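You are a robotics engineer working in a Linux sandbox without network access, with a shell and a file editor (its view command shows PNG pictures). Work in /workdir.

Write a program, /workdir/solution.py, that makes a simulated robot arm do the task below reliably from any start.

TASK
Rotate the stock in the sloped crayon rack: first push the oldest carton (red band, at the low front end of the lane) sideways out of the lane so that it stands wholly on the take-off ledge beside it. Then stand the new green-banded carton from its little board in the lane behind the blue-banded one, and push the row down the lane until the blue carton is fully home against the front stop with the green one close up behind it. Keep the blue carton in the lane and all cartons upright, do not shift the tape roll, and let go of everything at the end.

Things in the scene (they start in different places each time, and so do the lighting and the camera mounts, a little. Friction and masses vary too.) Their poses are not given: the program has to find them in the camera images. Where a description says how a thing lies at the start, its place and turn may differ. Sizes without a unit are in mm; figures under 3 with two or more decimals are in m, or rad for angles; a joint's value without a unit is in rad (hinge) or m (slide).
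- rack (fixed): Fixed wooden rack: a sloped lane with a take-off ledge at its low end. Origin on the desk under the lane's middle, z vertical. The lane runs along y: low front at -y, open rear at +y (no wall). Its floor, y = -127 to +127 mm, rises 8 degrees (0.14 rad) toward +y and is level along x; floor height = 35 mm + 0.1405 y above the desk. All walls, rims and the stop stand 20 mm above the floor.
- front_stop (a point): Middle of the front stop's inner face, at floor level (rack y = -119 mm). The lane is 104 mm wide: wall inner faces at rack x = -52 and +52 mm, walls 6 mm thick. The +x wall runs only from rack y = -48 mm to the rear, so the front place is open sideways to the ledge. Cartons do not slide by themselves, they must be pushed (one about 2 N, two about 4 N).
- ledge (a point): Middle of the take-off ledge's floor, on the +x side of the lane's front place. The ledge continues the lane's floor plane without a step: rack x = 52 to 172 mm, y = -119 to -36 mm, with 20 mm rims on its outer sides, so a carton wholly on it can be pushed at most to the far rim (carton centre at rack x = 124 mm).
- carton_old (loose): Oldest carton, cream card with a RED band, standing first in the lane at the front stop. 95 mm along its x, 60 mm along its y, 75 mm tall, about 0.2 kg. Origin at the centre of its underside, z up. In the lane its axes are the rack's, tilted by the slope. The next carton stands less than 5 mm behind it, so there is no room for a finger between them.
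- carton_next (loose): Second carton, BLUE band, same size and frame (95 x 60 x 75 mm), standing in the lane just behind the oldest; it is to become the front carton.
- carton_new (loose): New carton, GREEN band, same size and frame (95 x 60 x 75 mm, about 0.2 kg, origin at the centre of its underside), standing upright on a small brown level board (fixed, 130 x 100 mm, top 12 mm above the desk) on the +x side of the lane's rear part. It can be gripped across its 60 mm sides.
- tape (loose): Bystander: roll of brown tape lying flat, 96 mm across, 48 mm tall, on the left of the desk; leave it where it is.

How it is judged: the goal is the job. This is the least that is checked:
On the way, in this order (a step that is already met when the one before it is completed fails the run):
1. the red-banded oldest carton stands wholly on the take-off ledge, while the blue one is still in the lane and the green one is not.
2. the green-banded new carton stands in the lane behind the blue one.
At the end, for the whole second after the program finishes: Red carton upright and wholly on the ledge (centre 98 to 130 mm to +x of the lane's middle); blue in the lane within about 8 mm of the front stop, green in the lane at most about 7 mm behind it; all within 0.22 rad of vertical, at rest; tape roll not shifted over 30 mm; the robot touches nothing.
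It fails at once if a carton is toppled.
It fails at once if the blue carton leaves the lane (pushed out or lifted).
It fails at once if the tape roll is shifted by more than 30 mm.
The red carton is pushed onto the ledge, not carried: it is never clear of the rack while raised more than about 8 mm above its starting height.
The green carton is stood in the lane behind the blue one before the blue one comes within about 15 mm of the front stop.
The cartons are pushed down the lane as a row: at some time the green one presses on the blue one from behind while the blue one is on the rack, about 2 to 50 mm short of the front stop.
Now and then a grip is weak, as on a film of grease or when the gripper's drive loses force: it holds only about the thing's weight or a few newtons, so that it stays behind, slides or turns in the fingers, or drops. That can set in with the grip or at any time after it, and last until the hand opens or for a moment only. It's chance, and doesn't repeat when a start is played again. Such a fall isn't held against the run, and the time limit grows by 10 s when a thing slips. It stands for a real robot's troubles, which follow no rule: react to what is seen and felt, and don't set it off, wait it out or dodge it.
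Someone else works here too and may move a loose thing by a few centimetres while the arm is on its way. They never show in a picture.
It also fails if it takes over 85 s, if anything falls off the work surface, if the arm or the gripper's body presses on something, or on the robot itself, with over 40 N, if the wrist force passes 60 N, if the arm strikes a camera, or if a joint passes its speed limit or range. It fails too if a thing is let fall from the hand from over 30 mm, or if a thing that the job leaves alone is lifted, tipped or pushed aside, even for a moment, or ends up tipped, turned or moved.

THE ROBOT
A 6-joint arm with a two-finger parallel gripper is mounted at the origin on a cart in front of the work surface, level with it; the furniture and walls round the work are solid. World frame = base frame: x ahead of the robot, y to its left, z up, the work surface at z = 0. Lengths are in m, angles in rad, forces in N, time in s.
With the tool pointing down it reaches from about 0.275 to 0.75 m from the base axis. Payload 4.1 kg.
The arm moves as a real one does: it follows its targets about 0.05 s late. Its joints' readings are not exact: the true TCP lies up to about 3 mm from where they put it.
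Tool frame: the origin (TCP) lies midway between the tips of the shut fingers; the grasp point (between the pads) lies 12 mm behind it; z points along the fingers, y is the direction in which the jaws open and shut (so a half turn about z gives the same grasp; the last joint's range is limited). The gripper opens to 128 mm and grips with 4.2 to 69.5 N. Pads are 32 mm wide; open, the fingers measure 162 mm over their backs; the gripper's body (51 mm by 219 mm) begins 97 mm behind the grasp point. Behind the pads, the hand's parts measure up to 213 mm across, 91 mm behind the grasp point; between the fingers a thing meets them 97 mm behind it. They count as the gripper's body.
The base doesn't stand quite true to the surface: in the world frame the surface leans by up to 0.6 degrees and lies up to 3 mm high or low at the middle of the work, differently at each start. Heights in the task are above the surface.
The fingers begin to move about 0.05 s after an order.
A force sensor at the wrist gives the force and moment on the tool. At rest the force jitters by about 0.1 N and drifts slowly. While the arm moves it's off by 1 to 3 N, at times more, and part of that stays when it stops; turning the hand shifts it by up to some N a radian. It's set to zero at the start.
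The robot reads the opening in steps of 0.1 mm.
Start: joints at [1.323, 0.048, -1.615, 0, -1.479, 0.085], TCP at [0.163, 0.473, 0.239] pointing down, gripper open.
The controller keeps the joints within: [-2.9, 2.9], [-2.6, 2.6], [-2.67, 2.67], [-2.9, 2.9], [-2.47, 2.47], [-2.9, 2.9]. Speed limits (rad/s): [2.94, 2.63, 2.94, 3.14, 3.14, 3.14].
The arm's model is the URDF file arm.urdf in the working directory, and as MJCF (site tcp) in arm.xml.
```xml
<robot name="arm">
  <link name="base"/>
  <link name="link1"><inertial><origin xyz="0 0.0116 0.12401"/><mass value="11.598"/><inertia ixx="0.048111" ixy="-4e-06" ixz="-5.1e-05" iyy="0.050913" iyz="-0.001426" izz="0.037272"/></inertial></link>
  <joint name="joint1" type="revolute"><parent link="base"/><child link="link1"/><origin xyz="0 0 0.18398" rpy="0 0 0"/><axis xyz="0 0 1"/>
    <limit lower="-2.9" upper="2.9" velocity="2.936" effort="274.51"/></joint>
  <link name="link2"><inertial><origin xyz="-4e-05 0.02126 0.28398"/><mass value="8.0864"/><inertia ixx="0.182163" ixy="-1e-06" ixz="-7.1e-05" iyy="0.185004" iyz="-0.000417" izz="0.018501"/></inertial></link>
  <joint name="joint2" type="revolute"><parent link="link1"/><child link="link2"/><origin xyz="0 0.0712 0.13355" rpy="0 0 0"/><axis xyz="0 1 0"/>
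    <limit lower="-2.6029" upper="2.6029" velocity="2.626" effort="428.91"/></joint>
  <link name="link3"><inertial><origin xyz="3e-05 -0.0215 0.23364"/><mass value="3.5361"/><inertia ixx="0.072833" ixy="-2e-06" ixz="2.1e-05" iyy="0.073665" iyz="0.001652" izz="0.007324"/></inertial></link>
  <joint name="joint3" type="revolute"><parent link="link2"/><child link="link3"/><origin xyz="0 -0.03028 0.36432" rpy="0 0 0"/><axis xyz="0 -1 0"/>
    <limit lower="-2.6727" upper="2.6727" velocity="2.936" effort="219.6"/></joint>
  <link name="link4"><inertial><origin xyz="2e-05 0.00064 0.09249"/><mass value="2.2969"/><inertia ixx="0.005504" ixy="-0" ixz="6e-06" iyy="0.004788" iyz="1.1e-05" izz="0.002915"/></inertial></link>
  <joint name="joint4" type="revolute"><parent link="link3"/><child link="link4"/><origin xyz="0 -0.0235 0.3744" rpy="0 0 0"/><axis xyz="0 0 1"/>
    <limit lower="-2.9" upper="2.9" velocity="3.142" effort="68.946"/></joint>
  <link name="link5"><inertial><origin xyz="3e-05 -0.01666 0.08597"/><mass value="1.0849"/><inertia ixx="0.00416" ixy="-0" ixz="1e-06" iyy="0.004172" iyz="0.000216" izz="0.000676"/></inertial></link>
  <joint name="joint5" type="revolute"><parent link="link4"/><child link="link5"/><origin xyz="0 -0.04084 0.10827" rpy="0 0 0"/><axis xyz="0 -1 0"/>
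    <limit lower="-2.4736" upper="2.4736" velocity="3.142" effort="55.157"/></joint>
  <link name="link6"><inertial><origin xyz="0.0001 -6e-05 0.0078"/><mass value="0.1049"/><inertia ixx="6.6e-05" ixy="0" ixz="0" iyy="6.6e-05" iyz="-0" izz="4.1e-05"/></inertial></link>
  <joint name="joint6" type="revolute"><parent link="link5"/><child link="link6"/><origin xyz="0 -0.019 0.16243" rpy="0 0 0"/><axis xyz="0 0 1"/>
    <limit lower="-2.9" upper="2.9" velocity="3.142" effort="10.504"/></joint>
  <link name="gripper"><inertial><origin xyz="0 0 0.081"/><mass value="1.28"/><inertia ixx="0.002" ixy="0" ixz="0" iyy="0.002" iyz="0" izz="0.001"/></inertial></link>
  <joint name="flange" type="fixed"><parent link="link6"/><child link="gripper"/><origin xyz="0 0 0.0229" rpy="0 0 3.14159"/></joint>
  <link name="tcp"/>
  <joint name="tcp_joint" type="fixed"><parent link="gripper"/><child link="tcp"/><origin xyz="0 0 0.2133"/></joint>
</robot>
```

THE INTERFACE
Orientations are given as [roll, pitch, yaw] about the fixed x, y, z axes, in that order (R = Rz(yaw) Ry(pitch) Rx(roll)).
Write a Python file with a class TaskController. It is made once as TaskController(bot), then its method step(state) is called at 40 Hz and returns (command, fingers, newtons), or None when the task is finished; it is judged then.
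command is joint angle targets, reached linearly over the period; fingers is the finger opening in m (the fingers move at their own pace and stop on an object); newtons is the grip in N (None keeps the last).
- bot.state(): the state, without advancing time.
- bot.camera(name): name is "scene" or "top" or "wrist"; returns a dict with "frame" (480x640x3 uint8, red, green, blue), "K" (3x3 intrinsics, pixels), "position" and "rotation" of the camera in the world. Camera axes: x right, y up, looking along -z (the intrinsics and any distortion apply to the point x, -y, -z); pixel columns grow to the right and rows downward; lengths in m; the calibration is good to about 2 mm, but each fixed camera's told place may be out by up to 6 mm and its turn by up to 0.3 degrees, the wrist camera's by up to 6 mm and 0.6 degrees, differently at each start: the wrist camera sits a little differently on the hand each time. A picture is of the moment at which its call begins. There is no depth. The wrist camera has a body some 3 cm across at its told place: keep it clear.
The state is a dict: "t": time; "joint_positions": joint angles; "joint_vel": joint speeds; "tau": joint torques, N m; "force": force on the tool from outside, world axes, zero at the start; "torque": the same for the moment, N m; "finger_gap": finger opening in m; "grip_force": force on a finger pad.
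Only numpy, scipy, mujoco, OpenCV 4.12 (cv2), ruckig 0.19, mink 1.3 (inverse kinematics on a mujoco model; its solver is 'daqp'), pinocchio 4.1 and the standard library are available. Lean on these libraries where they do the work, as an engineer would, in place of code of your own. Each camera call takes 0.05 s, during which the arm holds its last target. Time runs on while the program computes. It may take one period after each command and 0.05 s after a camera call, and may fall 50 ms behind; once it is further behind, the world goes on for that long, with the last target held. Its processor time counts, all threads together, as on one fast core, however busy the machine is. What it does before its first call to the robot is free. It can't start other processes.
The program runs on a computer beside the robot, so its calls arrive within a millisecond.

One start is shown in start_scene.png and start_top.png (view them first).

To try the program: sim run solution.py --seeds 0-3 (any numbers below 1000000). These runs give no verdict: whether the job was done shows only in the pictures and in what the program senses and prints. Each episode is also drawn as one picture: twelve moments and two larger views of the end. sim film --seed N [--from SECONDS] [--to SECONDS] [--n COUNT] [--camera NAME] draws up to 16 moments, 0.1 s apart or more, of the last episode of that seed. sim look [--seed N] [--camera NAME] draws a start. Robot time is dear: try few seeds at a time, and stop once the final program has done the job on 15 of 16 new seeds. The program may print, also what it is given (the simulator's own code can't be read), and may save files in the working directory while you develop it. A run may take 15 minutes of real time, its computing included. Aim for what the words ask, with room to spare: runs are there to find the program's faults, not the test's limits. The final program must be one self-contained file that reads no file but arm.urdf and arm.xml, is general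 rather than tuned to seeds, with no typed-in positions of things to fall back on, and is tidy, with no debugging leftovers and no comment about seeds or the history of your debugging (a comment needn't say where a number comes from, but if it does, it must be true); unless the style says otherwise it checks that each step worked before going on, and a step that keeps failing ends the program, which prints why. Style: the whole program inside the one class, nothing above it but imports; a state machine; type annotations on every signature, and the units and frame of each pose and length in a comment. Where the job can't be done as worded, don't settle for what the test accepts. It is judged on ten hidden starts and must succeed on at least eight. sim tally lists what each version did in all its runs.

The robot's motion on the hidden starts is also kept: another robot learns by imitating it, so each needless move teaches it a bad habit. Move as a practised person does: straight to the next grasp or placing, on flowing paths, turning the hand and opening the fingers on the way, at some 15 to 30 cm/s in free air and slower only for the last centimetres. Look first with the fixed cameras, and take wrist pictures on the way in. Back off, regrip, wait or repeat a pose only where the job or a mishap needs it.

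```bash
cd /workdir; ls -la; cat arm.xml; sim --help; nproc
```

View /workdir/start_scene.png

View /workdir/start_top.png

```text
total 856
drwxr-xr-x  3 agent agent   4096 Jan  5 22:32 .
drwxr-xr-x 23 root  root    4096 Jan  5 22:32 ..
-rw-r--r--  1 agent agent   3057 Jan  1  1970 arm.urdf
-rw-r--r--  1 agent agent   2093 Jan  1  1970 arm.xml
drwxr-xr-x  2 agent agent   4096 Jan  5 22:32 pics
-rw-r--r--  1 agent agent 383278 Jan  1  1970 start_scene.png
-rw-r--r--  1 agent agent 469793 Jan  1  1970 start_top.png
<mujoco model="arm">
  <compiler angle="radian" eulerseq="XYZ"/>
  <worldbody>
    <body name="link1" pos="0 0 0.18398" euler="0 0 0">
      <joint name="joint1" axis="0 0 1" range="-2.9 2.9" armature="11.5"/>
      <inertial pos="0 0.0116 0.12401" mass="11.598" fullinertia="0.048111 0.050913 0.037272 -4e-06 -5.1e-05 -0.001426"/>
      <body name="link2" pos="0 0.0712 0.13355" euler="0 0 0">
        <joint name="joint2" axis="0 1 0" range="-2.6029 2.6029" armature="32.1"/>
        <inertial pos="-4e-05 0.02126 0.28398" mass="8.0864" fullinertia="0.182163 0.185004 0.018501 -1e-06 -7.1e-05 -0.000417"/>
        <body name="link3" pos="0 -0.03028 0.36432" euler="0 0 0">
          <joint name="joint3" axis="0 -1 0" range="-2.6727 2.6727" armature="10.8"/>
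          <inertial pos="3e-05 -0.0215 0.23364" mass="3.5361" fullinertia="0.072833 0.073665 0.007324 -2e-06 2.1e-05 0.001652"/>
          <body name="link4" pos="0 -0.0235 0.3744" euler="0 0 0">
            <joint name="joint4" axis="0 0 1" range="-2.9 2.9" armature="0.627"/>
            <inertial pos="2e-05 0.00064 0.09249" mass="2.2969" fullinertia="0.005504 0.004788 0.002915 -0 6e-06 1.1e-05"/>
            <body name="link5" pos="0 -0.04084 0.10827" euler="0 0 0">
              <joint name="joint5" axis="0 -1 0" range="-2.4736 2.4736" armature="0.413"/>
              <inertial pos="3e-05 -0.01666 0.08597" mass="1.0849" fullinertia="0.00416 0.004172 0.000676 -0 1e-06 0.000216"/>
              <body name="link6" pos="0 -0.019 0.16243" euler="0 0 0">
                <joint name="joint6" axis="0 0 1" range="-2.9 2.9" armature="0.0632"/>
                <inertial pos="0.0001 -6e-05 0.0078" mass="0.1049" fullinertia="6.6e-05 6.6e-05 4.1e-05 0 0 -0"/>
                <body name="gripper" pos="0 0 0.0229" euler="0 0 3.14159">
                  <inertial pos="0 0 0.081" mass="1.28" diaginertia="0.002 0.002 0.001"/>
                  <site name="tcp" pos="0 0 0.2133"/>
                </body>
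              </body>
            </body>
          </body>
        </body>
      </body>
    </body>
  </worldbody>
</mujoco>usage: sim [-h] {run,look,film,tally} ...

positional arguments:
  {run,look,film,tally}

options:
  -h, --help            show this help message and exit
4
```

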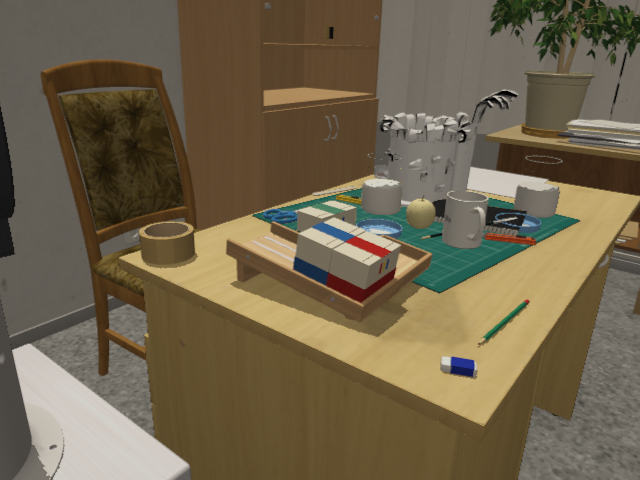

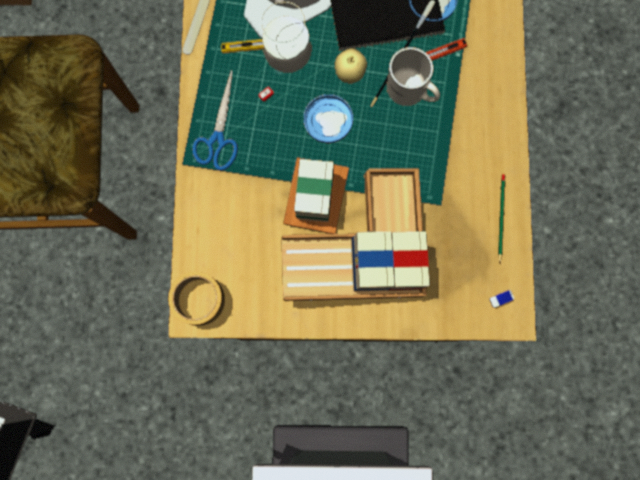

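```bash
cd /workdir; for c in run look film tally; do sim $c --help; done
mkdir -p d; cat > grab.py <<'E'
import numpy as np, pickle, time, os
class TaskController:
    def __init__(s,bot):
        d={n:bot.camera(n) for n in ['scene','top','wrist']}
        d['state']=bot.state()
        i=int(d['top']['frame'].sum())
        pickle.dump(d,open(f'd/s{i}.pkl','wb'))
        print(i)
        for n in ['scene','top','wrist']:
            print(n,{k:(np.round(v,4).tolist()) for k,v in d[n].items() if k!='frame'})
        print(d['state'])
    def step(s,st): return None
E
sim run grab.py --seeds 0-1; ls d pics
```

```text
usage: sim run [-h] [--seeds SEEDS] [--film] program

positional arguments:
  program

options:
  -h, --help     show this help message and exit
  --seeds SEEDS
  --film
usage: sim look [-h] [--seed SEED] [--camera CAMERA]

options:
  -h, --help       show this help message and exit
  --seed SEED
  --camera CAMERA
usage: sim film [-h] [--seed SEED] [--from START] [--to STOP] [--n N]
                [--camera CAMERA]

options:
  -h, --help       show this help message and exit
  --seed SEED
  --from START
  --to STOP
  --n N
  --camera CAMERA
usage: sim tally [-h] [program]

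positional arguments:
  program

options:
  -h, --help  show this help message and exit
seed 0: ran (1.45 s)
  peaks (forces smoothed over 0.04 s; joint_speed as a share of its limit): {'wrist_N': 0.04, 'joint_speed': 0.0}
  printed:
    88983494
    scene {'K': [[511.5751, 0.0, 312.7845], [0.0, 511.5751, 235.3571], [0.0, 0.0, 1.0]], 'position': [-0.0844, -0.4982, 0.3328], 'rotation': [1.234, 0.0354, -0.9079]}
    top {'K': [[743.9033, 0.0, 324.4009], [0.0, 743.9033, 236.2386], [0.0, 0.0, 1.0]], 'position': [0.3246, 0.027, 1.3478], 'rotation': [0.1822, 0.0032, -1.5682]}
    wrist {'K': [[399.703, 0.0, 325.6882], [0.0, 399.703, 241.2721], [0.0, 0.0, 1.0]], 'position': [0.1901, 0.5506, 0.4325], 'rotation': [-0.2701, 0.0005, -0.3324]}
    {'t': 0.15, 'joint_positions': array([ 1.32289119e+00,  4.85971205e-02, -1.61451372e+00,  5.01827976e-05,
           -1.47893582e+00,  8.49076700e-02]), 'joint_vel': array([-1.69688332e-04, -5.06348319e-05,  3.22265788e-04, -1.86670482e-06,
           -8.78000976e-04,  3.19072263e-04]), 'tau': array([-3.86053420e-04, -3.31810182e+01,  3.21037414e+01, -1.41292419e+00,
            3.64061352e-03, -5.11047604e-03]), 'force': array([-0.00827996,  0.04582223,  0.0055944 ]), 'torque': array([ 0.00198567, -0.00750148,  0.00329488]), 'grip_force': 0.0, 'finger_gap': 0.128438}
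seed 1: ran (1.45 s)
  peaks (forces smoothed over 0.04 s; joint_speed as a share of its limit): {'wrist_N': 0.07, 'joint_speed': 0.0}
  printed:
    86450228
    scene {'K': [[511.5751, 0.0, 312.7845], [0.0, 511.5751, 235.3571], [0.0, 0.0, 1.0]], 'position': [-0.0655, -0.4777, 0.3408], 'rotation': [1.2224, 0.0086, -0.9046]}
    top {'K': [[743.9033, 0.0, 324.4009], [0.0, 743.9033, 236.2386], [0.0, 0.0, 1.0]], 'position': [0.3352, 0.0246, 1.3422], 'rotation': [0.1497, -0.0044, -1.5898]}
    wrist {'K': [[399.703, 0.0, 325.6882], [0.0, 399.703, 241.2721], [0.0, 0.0, 1.0]], 'position': [0.1901, 0.5504, 0.4319], 'rotation': [-0.2711, 0.0004, -0.3324]}
    {'t': 0.15, 'joint_positions': array([ 1.32291491e+00,  4.85851614e-02, -1.61562975e+00,  1.40724539e-04,
           -1.47894362e+00,  8.49059983e-02]), 'joint_vel': array([-0.00038932,  0.00057123, -0.00014122,  0.00037198, -0.00031418,
           -0.0007819 ]), 'tau': array([-2.92507115e-01, -3.28219773e+01,  3.02658392e+01, -1.45534231e+00,
            3.63615563e-02, -2.11879314e-04]), 'force': array([ 0.0385752 ,  0.00692973, -0.04350919]), 'torque': array([ 0.00941695, -0.00123161,  0.00864743]), 'grip_force': 0.0, 'finger_gap': 0.128438}
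2 run
d:
s86450228.pkl
s88983494.pkl

pics:
```

```bash
cd /workdir; for s in 0 1 2 3 4 5 6 7 8 9 10 11; do sim look --seed $s --camera top; done; sim look --seed 0 --camera wrist; sim look --seed 0; ls . pics
```

```text
picture: /workdir/pics/look_1.png
picture: /workdir/pics/look_2.png
picture: /workdir/pics/look_3.png
picture: /workdir/pics/look_4.png
picture: /workdir/pics/look_5.png
picture: /workdir/pics/look_6.png
picture: /workdir/pics/look_7.png
picture: /workdir/pics/look_8.png
picture: /workdir/pics/look_9.png
picture: /workdir/pics/look_10.png
picture: /workdir/pics/look_11.png
picture: /workdir/pics/look_12.png
picture: /workdir/pics/look_13.png
picture: /workdir/pics/look_14.png
.:
arm.urdf
arm.xml
d
grab.py
pics
start_scene.png
start_top.png

pics:
look_1.png
look_10.png
look_11.png
look_12.png
look_13.png
look_14.png
look_2.png
look_3.png
look_4.png
look_5.png
look_6.png
look_7.png
look_8.png
look_9.png
```

```bash
cd /workdir; python3 -c "
import cv2,numpy as np
I=[cv2.imread(f'pics/look_{i}.png') for i in range(1,13)]
print(I[0].shape)
I=[i[40:400,130:570] for i in I]
cv2.imwrite('m.png',np.vstack([np.hstack(I[k:k+4]) for k in (0,4,8)]))
import pickle
d=pickle.load(open('d/s88983494.pkl','rb'))
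a=cv2.resize(d['top']['frame'][130:340,240:480,::-1],None,fx=4,fy=4,interpolation=cv2.INTER_CUBIC)
b=cv2.resize(d['scene']['frame'][150:360,210:450,::-1],None,fx=4,fy=4,interpolation=cv2.INTER_CUBIC)
cv2.imwrite('z.png',np.hstack([a,b]))
"
```

View /workdir/m.png

View /workdir/z.png

View /workdir/pics/look_13.png

```text
(480, 640, 3)
```

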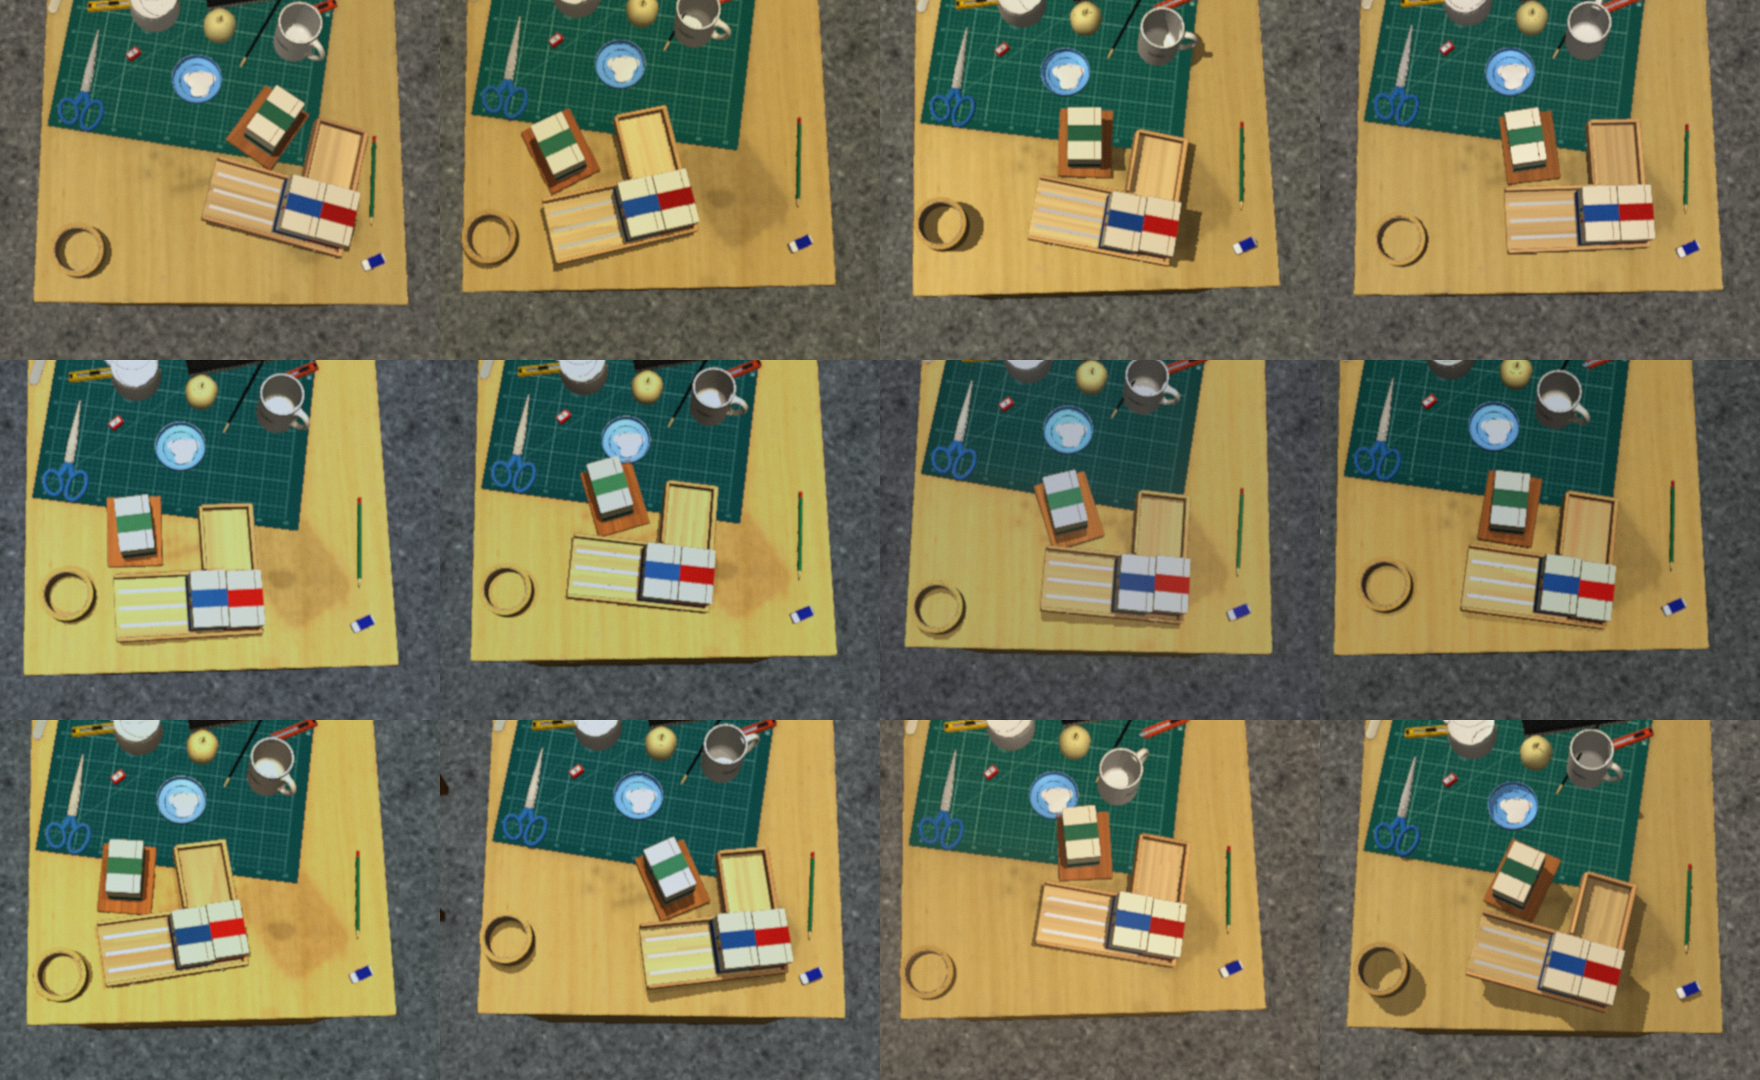

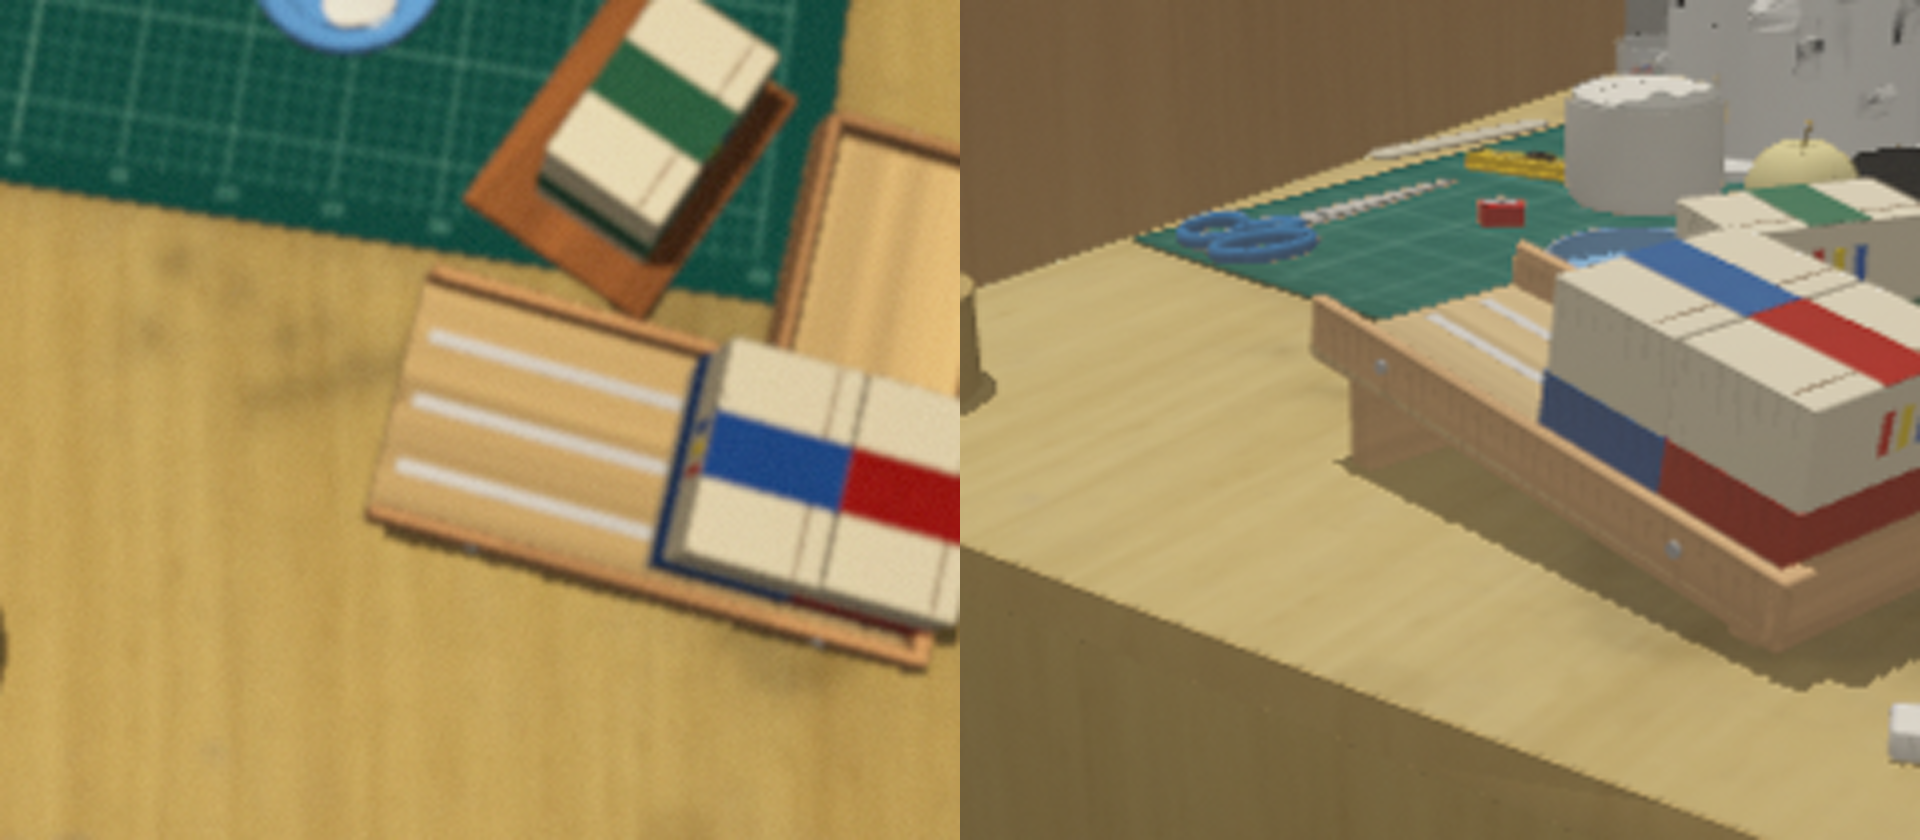

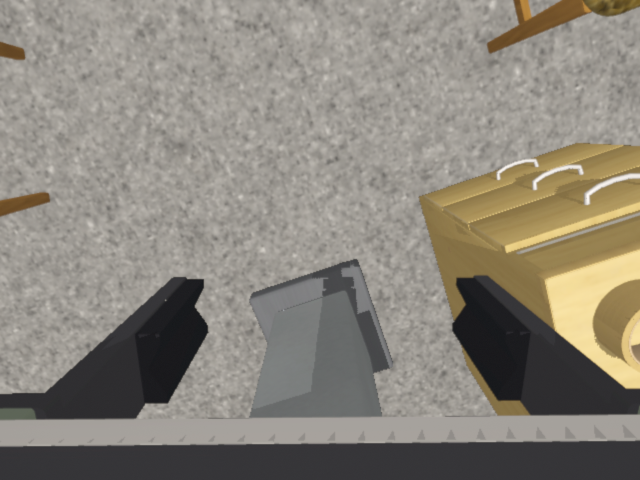

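```bash
cd /workdir; cat > probe.py <<'E'
import numpy as np, pickle, mujoco, cv2
from scipy.spatial.transform import Rotation as Ro
class TaskController:
    def __init__(s,bot):
        s.bot=bot; s.m=mujoco.MjModel.from_xml_path('arm.xml'); s.d=mujoco.MjData(s.m)
        s.st=bot.state(); s.q=s.st['joint_positions'].copy(); s.g=.128; s.log=[]; s.gen=s.run()
    def fk(s,q):
        s.d.qpos[:]=q; mujoco.mj_kinematics(s.m,s.d); mujoco.mj_comPos(s.m,s.d)
        return s.d.site_xpos[0].copy(), s.d.site_xmat[0].reshape(3,3).copy()
    def ik(s,p):
        R=Ro.from_euler('xyz',p[3:]).as_matrix()@s.D
        for _ in range(4):
            a,b=s.fk(s.q); J=np.zeros((6,6)); mujoco.mj_jacSite(s.m,s.d,J[:3],J[3:],0)
            s.q=s.q+np.linalg.solve(J,np.r_[p[:3]-a,Ro.from_matrix(R@b.T).as_rotvec()])
    def go(s,p,T):
        p=np.array(p); n=int(T*40)
        for i in range(1,n+1):
            u=i/n; s.ik(s.p+(p-s.p)*u**3*(10-15*u+6*u*u)); yield
        s.p=p
        for i in range(8): yield
    def snap(s):
        d={n:s.bot.camera(n) for n in ['wrist','scene','top']}; d['state']=s.st; d['tcp']=s.fk(s.st['joint_positions']); s.log.append(d)
        a,b=d['tcp']; w=d['wrist']; print(b.T@(w['position']-a), Ro.from_matrix(b.T@Ro.from_euler('xyz',w['rotation']).as_matrix()).as_euler('xyz'), s.st['finger_gap'], s.q.round(2))
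        return d
    def run(s):
        a,b=s.fk(s.q); print(b); s.D=np.diag([-1.,1,-1])
        s.p=np.r_[a,Ro.from_matrix(b@s.D.T).as_euler('xyz')]; print(s.p)
        if abs(s.p[5])>1.6:
            s.D=np.diag([1.,-1,-1]); s.p=np.r_[a,Ro.from_matrix(b@s.D.T).as_euler('xyz')]; print('flip',s.p)
        t=s.snap()['top']; f=t['frame'].astype(int); m=((f[...,0]>3*f[...,1])&(f[...,0]>90)).astype(np.uint8); m[:150]=0
        n,l,st,c=cv2.connectedComponentsWithStats(m); u=c[1+st[1:,4].argmax()]
        r=Ro.from_euler('xyz',t['rotation']).as_matrix()@(np.linalg.solve(t['K'],[*u,1])*[1,-1,-1]); P=t['position']+r*(.097-t['position'][2])/r[2]; print(P)
        yield from s.go([P[0]-.07,P[1]+.15,.19,.1,0,0.1],2.5); s.snap()
        s.g=0
        yield from s.go([P[0]-.07,P[1],.14,.14,0,0],1.5); s.snap()
        s.g=.09
        yield from s.go([P[0]+.13,P[1]+.12,.15,0,0,0],1.5); s.snap()
        if P[1]<-.17:
          s.g=0
          yield from s.go([.25,-.25,.2,0,0,.65],2.5); s.snap()
          s.g=.128
          yield from s.go([.25,-.25,.2,0,0,.65],1); s.snap()
          s.g=0
          yield from s.go([.25,-.25,.2,0,0,.65-1.57],2); s.snap()
        pickle.dump(s.log,open(f"d/p{int(P[1]*1000)}.pkl",'wb'))
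    def step(s,st):
        s.st=st
        try: next(s.gen)
        except StopIteration: return None
        return s.q,s.g,20
E
sim run probe.py --seeds 0;sim run probe.py --seeds 4; ls d
```

```text
seed 0: ran (14.55 s)
  peaks (forces smoothed over 0.04 s; joint_speed as a share of its limit): {'wrist_N': 1.02, 'joint_speed': 0.47}
  printed:
    [[ 3.26650166e-01  9.45145299e-01 -1.82374075e-04]
     [ 9.45145239e-01 -3.26650211e-01 -3.40767264e-04]
     [-3.81647107e-04 -6.10583054e-05 -9.99999925e-01]]
    [ 1.63330093e-01  4.72522244e-01  2.38332073e-01 -6.10583099e-05
     -3.81647116e-04 -1.90355349e+00]
    flip [1.63330093e-01 4.72522244e-01 2.38332073e-01 6.10583099e-05
     3.81647116e-04 1.23803916e+00]
    [ 0.08251872 -0.00020492 -0.19416731] [ 2.87191702e+00 -4.75656466e-04  1.57043168e+00] 0.128438 [ 1.32  0.05 -1.61  0.   -1.48  0.08]
    [ 0.52477206 -0.21281219  0.097     ]
    [ 8.25270631e-02 -1.79789810e-04 -1.94217782e-01] [ 2.87204232e+00 -4.97455268e-04  1.57044590e+00] 0.127991 [-0.13 -0.01 -1.77  0.1  -1.41 -0.25]
    [ 8.25269953e-02 -1.86808028e-04 -1.94211110e-01] [ 2.87199886e+00 -5.23256048e-04  1.57041024e+00] 0.00044699999999999997 [-0.45  0.18 -1.67  0.13 -1.35 -0.49]
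    [ 8.25309340e-02 -1.91344313e-04 -1.94176171e-01] [ 2.87194114e+00 -5.03149475e-04  1.57038542e+00] 0.08999599999999999 [-0.08  0.53 -1.21 -0.   -1.4  -0.08]
    [ 0.08251864 -0.00020082 -0.19419933] [ 2.87195796e+00 -5.03326303e-04  1.57036772e+00] 0.00044699999999999997 [-0.67 -0.36 -2.05  0.   -1.45 -1.32]
    [ 0.08253283 -0.00020705 -0.1941912 ] [ 2.87200594e+00 -5.32351729e-04  1.57035244e+00] 0.127991 [-0.67 -0.36 -2.05  0.   -1.45 -1.32]
    [ 8.25357262e-02 -1.79863741e-04 -1.94207673e-01] [ 2.87196018e+00 -4.51909864e-04  1.57043861e+00] 0.00044699999999999997 [-0.67 -0.36 -2.05  0.   -1.45  0.25]
seed 0 drawn, picture: /workdir/pics/film_3_0.png
1 run
seed 4: ran (8.0 s)
  peaks (forces smoothed over 0.04 s; joint_speed as a share of its limit): {'wrist_N': 1.02, 'joint_speed': 0.33}
  printed:
    [[ 3.26674706e-01  9.45136711e-01 -4.83227596e-04]
     [ 9.45135617e-01 -3.26675063e-01 -1.43858196e-03]
     [-1.51751503e-03  1.32327259e-05 -9.99998848e-01]]
    [ 1.63178435e-01  4.72051608e-01  2.37775118e-01  1.32327412e-05
     -1.51751561e-03 -1.90357983e+00]
    flip [ 1.63178435e-01  4.72051608e-01  2.37775118e-01 -1.32327412e-05
      1.51751561e-03  1.23801282e+00]
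    [ 8.25186253e-02 -1.78110129e-04 -1.94202800e-01] [ 2.87196963e+00 -4.59911431e-04  1.57040208e+00] 0.128438 [ 1.32  0.05 -1.62  0.   -1.48  0.08]
    [ 0.48548825 -0.07239126  0.097     ]
    [ 0.08251081 -0.00021376 -0.1941885 ] [ 2.87193092e+00 -5.46418040e-04  1.57035556e+00] 0.127991 [ 0.19 -0.15 -1.9   0.1  -1.39  0.07]
    [ 8.25295383e-02 -1.82961391e-04 -1.94190037e-01] [ 2.87198322e+00 -4.99465827e-04  1.57043569e+00] 0.00044699999999999997 [-0.2  -0.08 -1.94  0.14 -1.31 -0.24]
    [ 0.08252611 -0.00019651 -0.19419543] [ 2.87197505e+00 -5.17730785e-04  1.57037263e+00] 0.08999599999999999 [ 0.15  0.41 -1.38  0.   -1.35  0.15]
seed 4 drawn, picture: /workdir/pics/film_4_4.png
1 run
p-212.pkl
p-72.pkl
s86450228.pkl
s88983494.pkl
```

```bash
cd /workdir; python3 -c "
import cv2,numpy as np,pickle
A=pickle.load(open('d/p-212.pkl','rb'));B=pickle.load(open('d/p-72.pkl','rb'))
cv2.imwrite('m.png',np.vstack([np.hstack([d['wrist']['frame'] for d in A[1:4]]),np.hstack([d['wrist']['frame'] for d in B[1:4]]),np.hstack([d['scene']['frame'] for d in A[4:7]])])[...,::-1])
c=lambda d:cv2.resize((255*(d['wrist']['frame'][250:420,90:570,::-1]/255)**.6).astype(np.uint8),None,fx=3.5,fy=3.5,interpolation=cv2.INTER_CUBIC)
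cv2.imwrite('z.png',np.vstack([c(A[0]),c(B[0])]))
"
```

View /workdir/m.png

View /workdir/z.png

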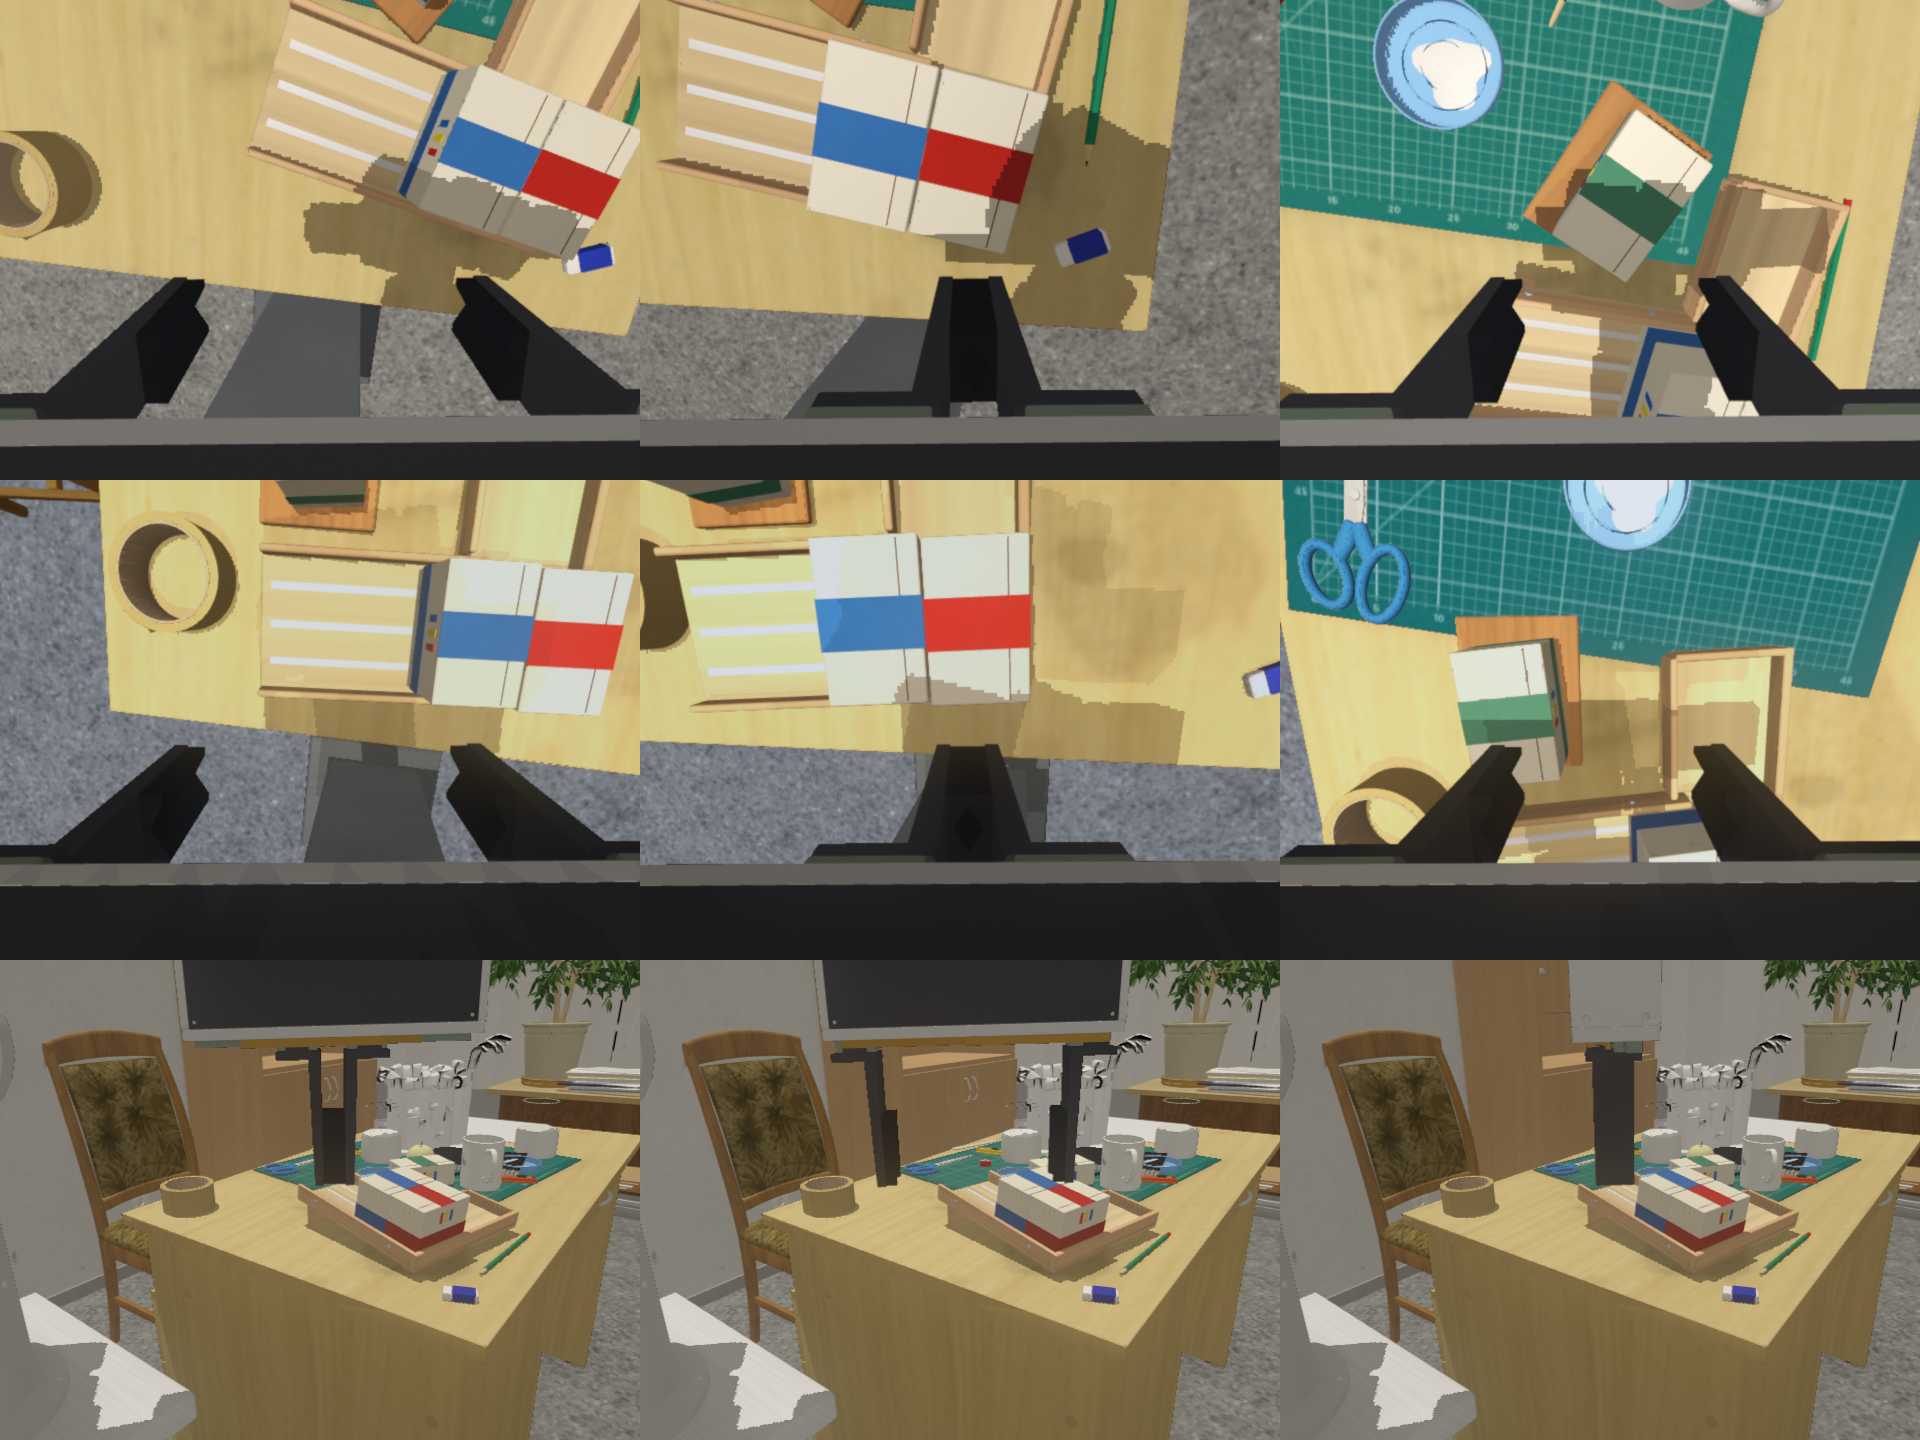

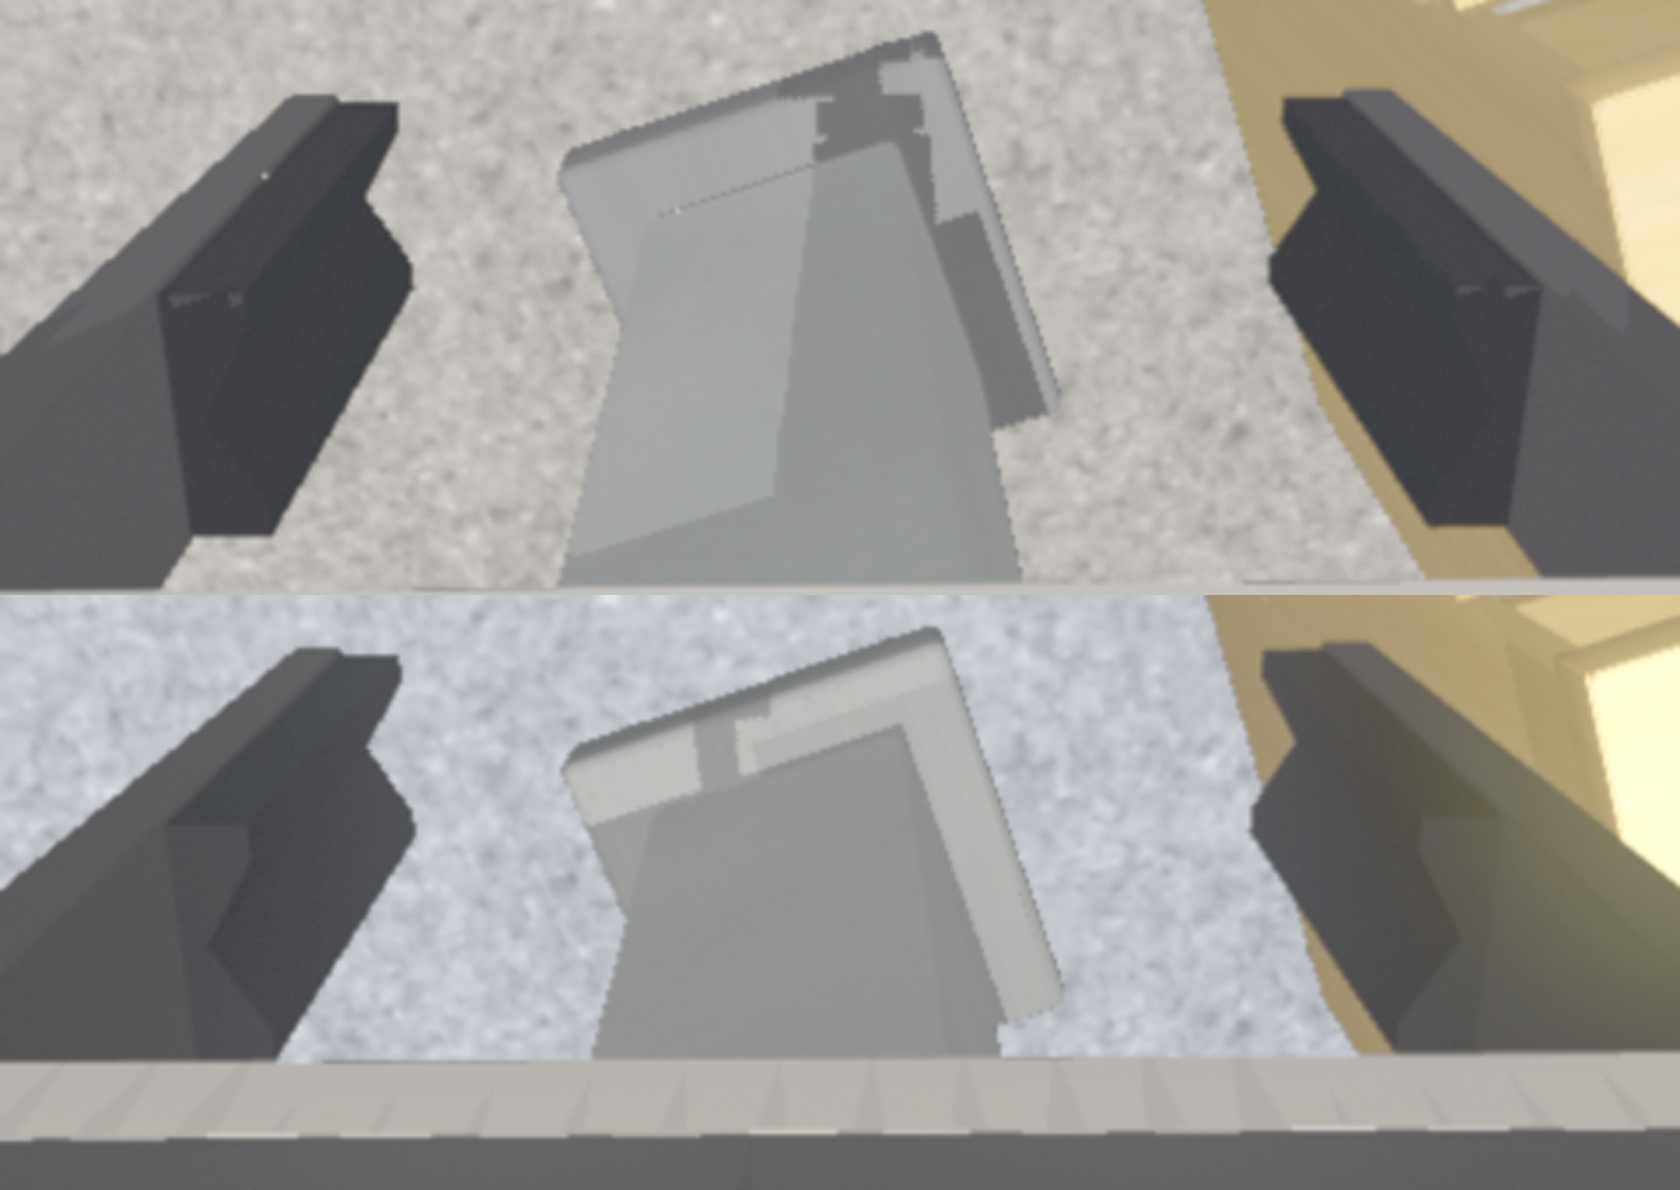

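```bash
cd /workdir; cat > geo.py <<'E'
import numpy as np,pickle,cv2
from scipy.spatial.transform import Rotation as Ro
from scipy.optimize import least_squares
A=pickle.load(open('d/p-212.pkl','rb'));B=pickle.load(open('d/p-72.pkl','rb'))
K=np.array(A[0]['wrist']['K'])
# hand-picked pad corners in the 3.5x zoom
P=[np.array([[399,102],[399,130],[366,198],[413,262],[413,290],[1283,98],[1283,124],[1317,190],[1269,256],[1269,284]]),
np.array([[401,655],[402,681],[367,747],[415,812],[416,838],[1262,651],[1262,676],[1297,741],[1251,806],[1251,832]])-[0,595]]
P=[(p+.5)/3.5-.5+[90,250] for p in P]
R0=Ro.from_euler('xyz',[2.87196,-.0005,1.5704]);p0=np.array([82.52,-.2,-194.2])
def res(x):
    w,a,d,z,g=x[:5];r=[]
    X=np.array([[u,s*(64.2+g+v),z] for s in(-1,1) for u,v in[(w,0),(a,0),(0,d),(-a,0),(-w,0)]])
    for i in range(2):
        c=x[5+6*i:11+6*i];Y=(Ro.from_rotvec(c[3:])*R0).inv().apply(X-p0-c[:3])*[1,-1,-1]@K.T
        r+=[((Y[:,:2]/Y[:,2:]-P[i])/.4).ravel(),c[:3]/3,c[3:]/.005]
    return np.r_[np.concatenate(r),z/.3,g/.1]
s=least_squares(res,np.r_[16,11,5,0,0,np.zeros(12)]);np.set_printoptions(suppress=True,precision=3);print(s.x,s.fun)
cv2.imwrite('z.png',cv2.resize(B[1]['wrist']['frame'][40:260,240:640,::-1],None,fx=4,fy=4,interpolation=cv2.INTER_CUBIC))
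E
python3 geo.py
```

View /workdir/z.png

```text
[14.858 10.6    6.109 -0.007 -0.003  3.552 -1.995  3.514 -0.003  0.004
  0.006 -0.097 -0.614 -2.778 -0.002  0.001  0.006] [-0.928  0.431  0.872  0.068 -0.726 -0.353 -0.454  0.429  1.233 -1.164
  0.628 -0.749 -1.041  0.327  0.129  0.983  0.915  0.745 -0.65  -0.837
  1.184 -0.665  1.171 -0.6    0.854  1.249 -0.829 -0.321  0.224  0.395
  0.716  0.546 -0.542 -0.177  0.401 -0.654  1.45  -1.223 -0.125  0.226
 -0.151  0.785  0.141  0.458 -1.336 -0.002 -0.032 -0.205 -0.926 -0.452
  0.153  1.244 -0.025 -0.031]
```

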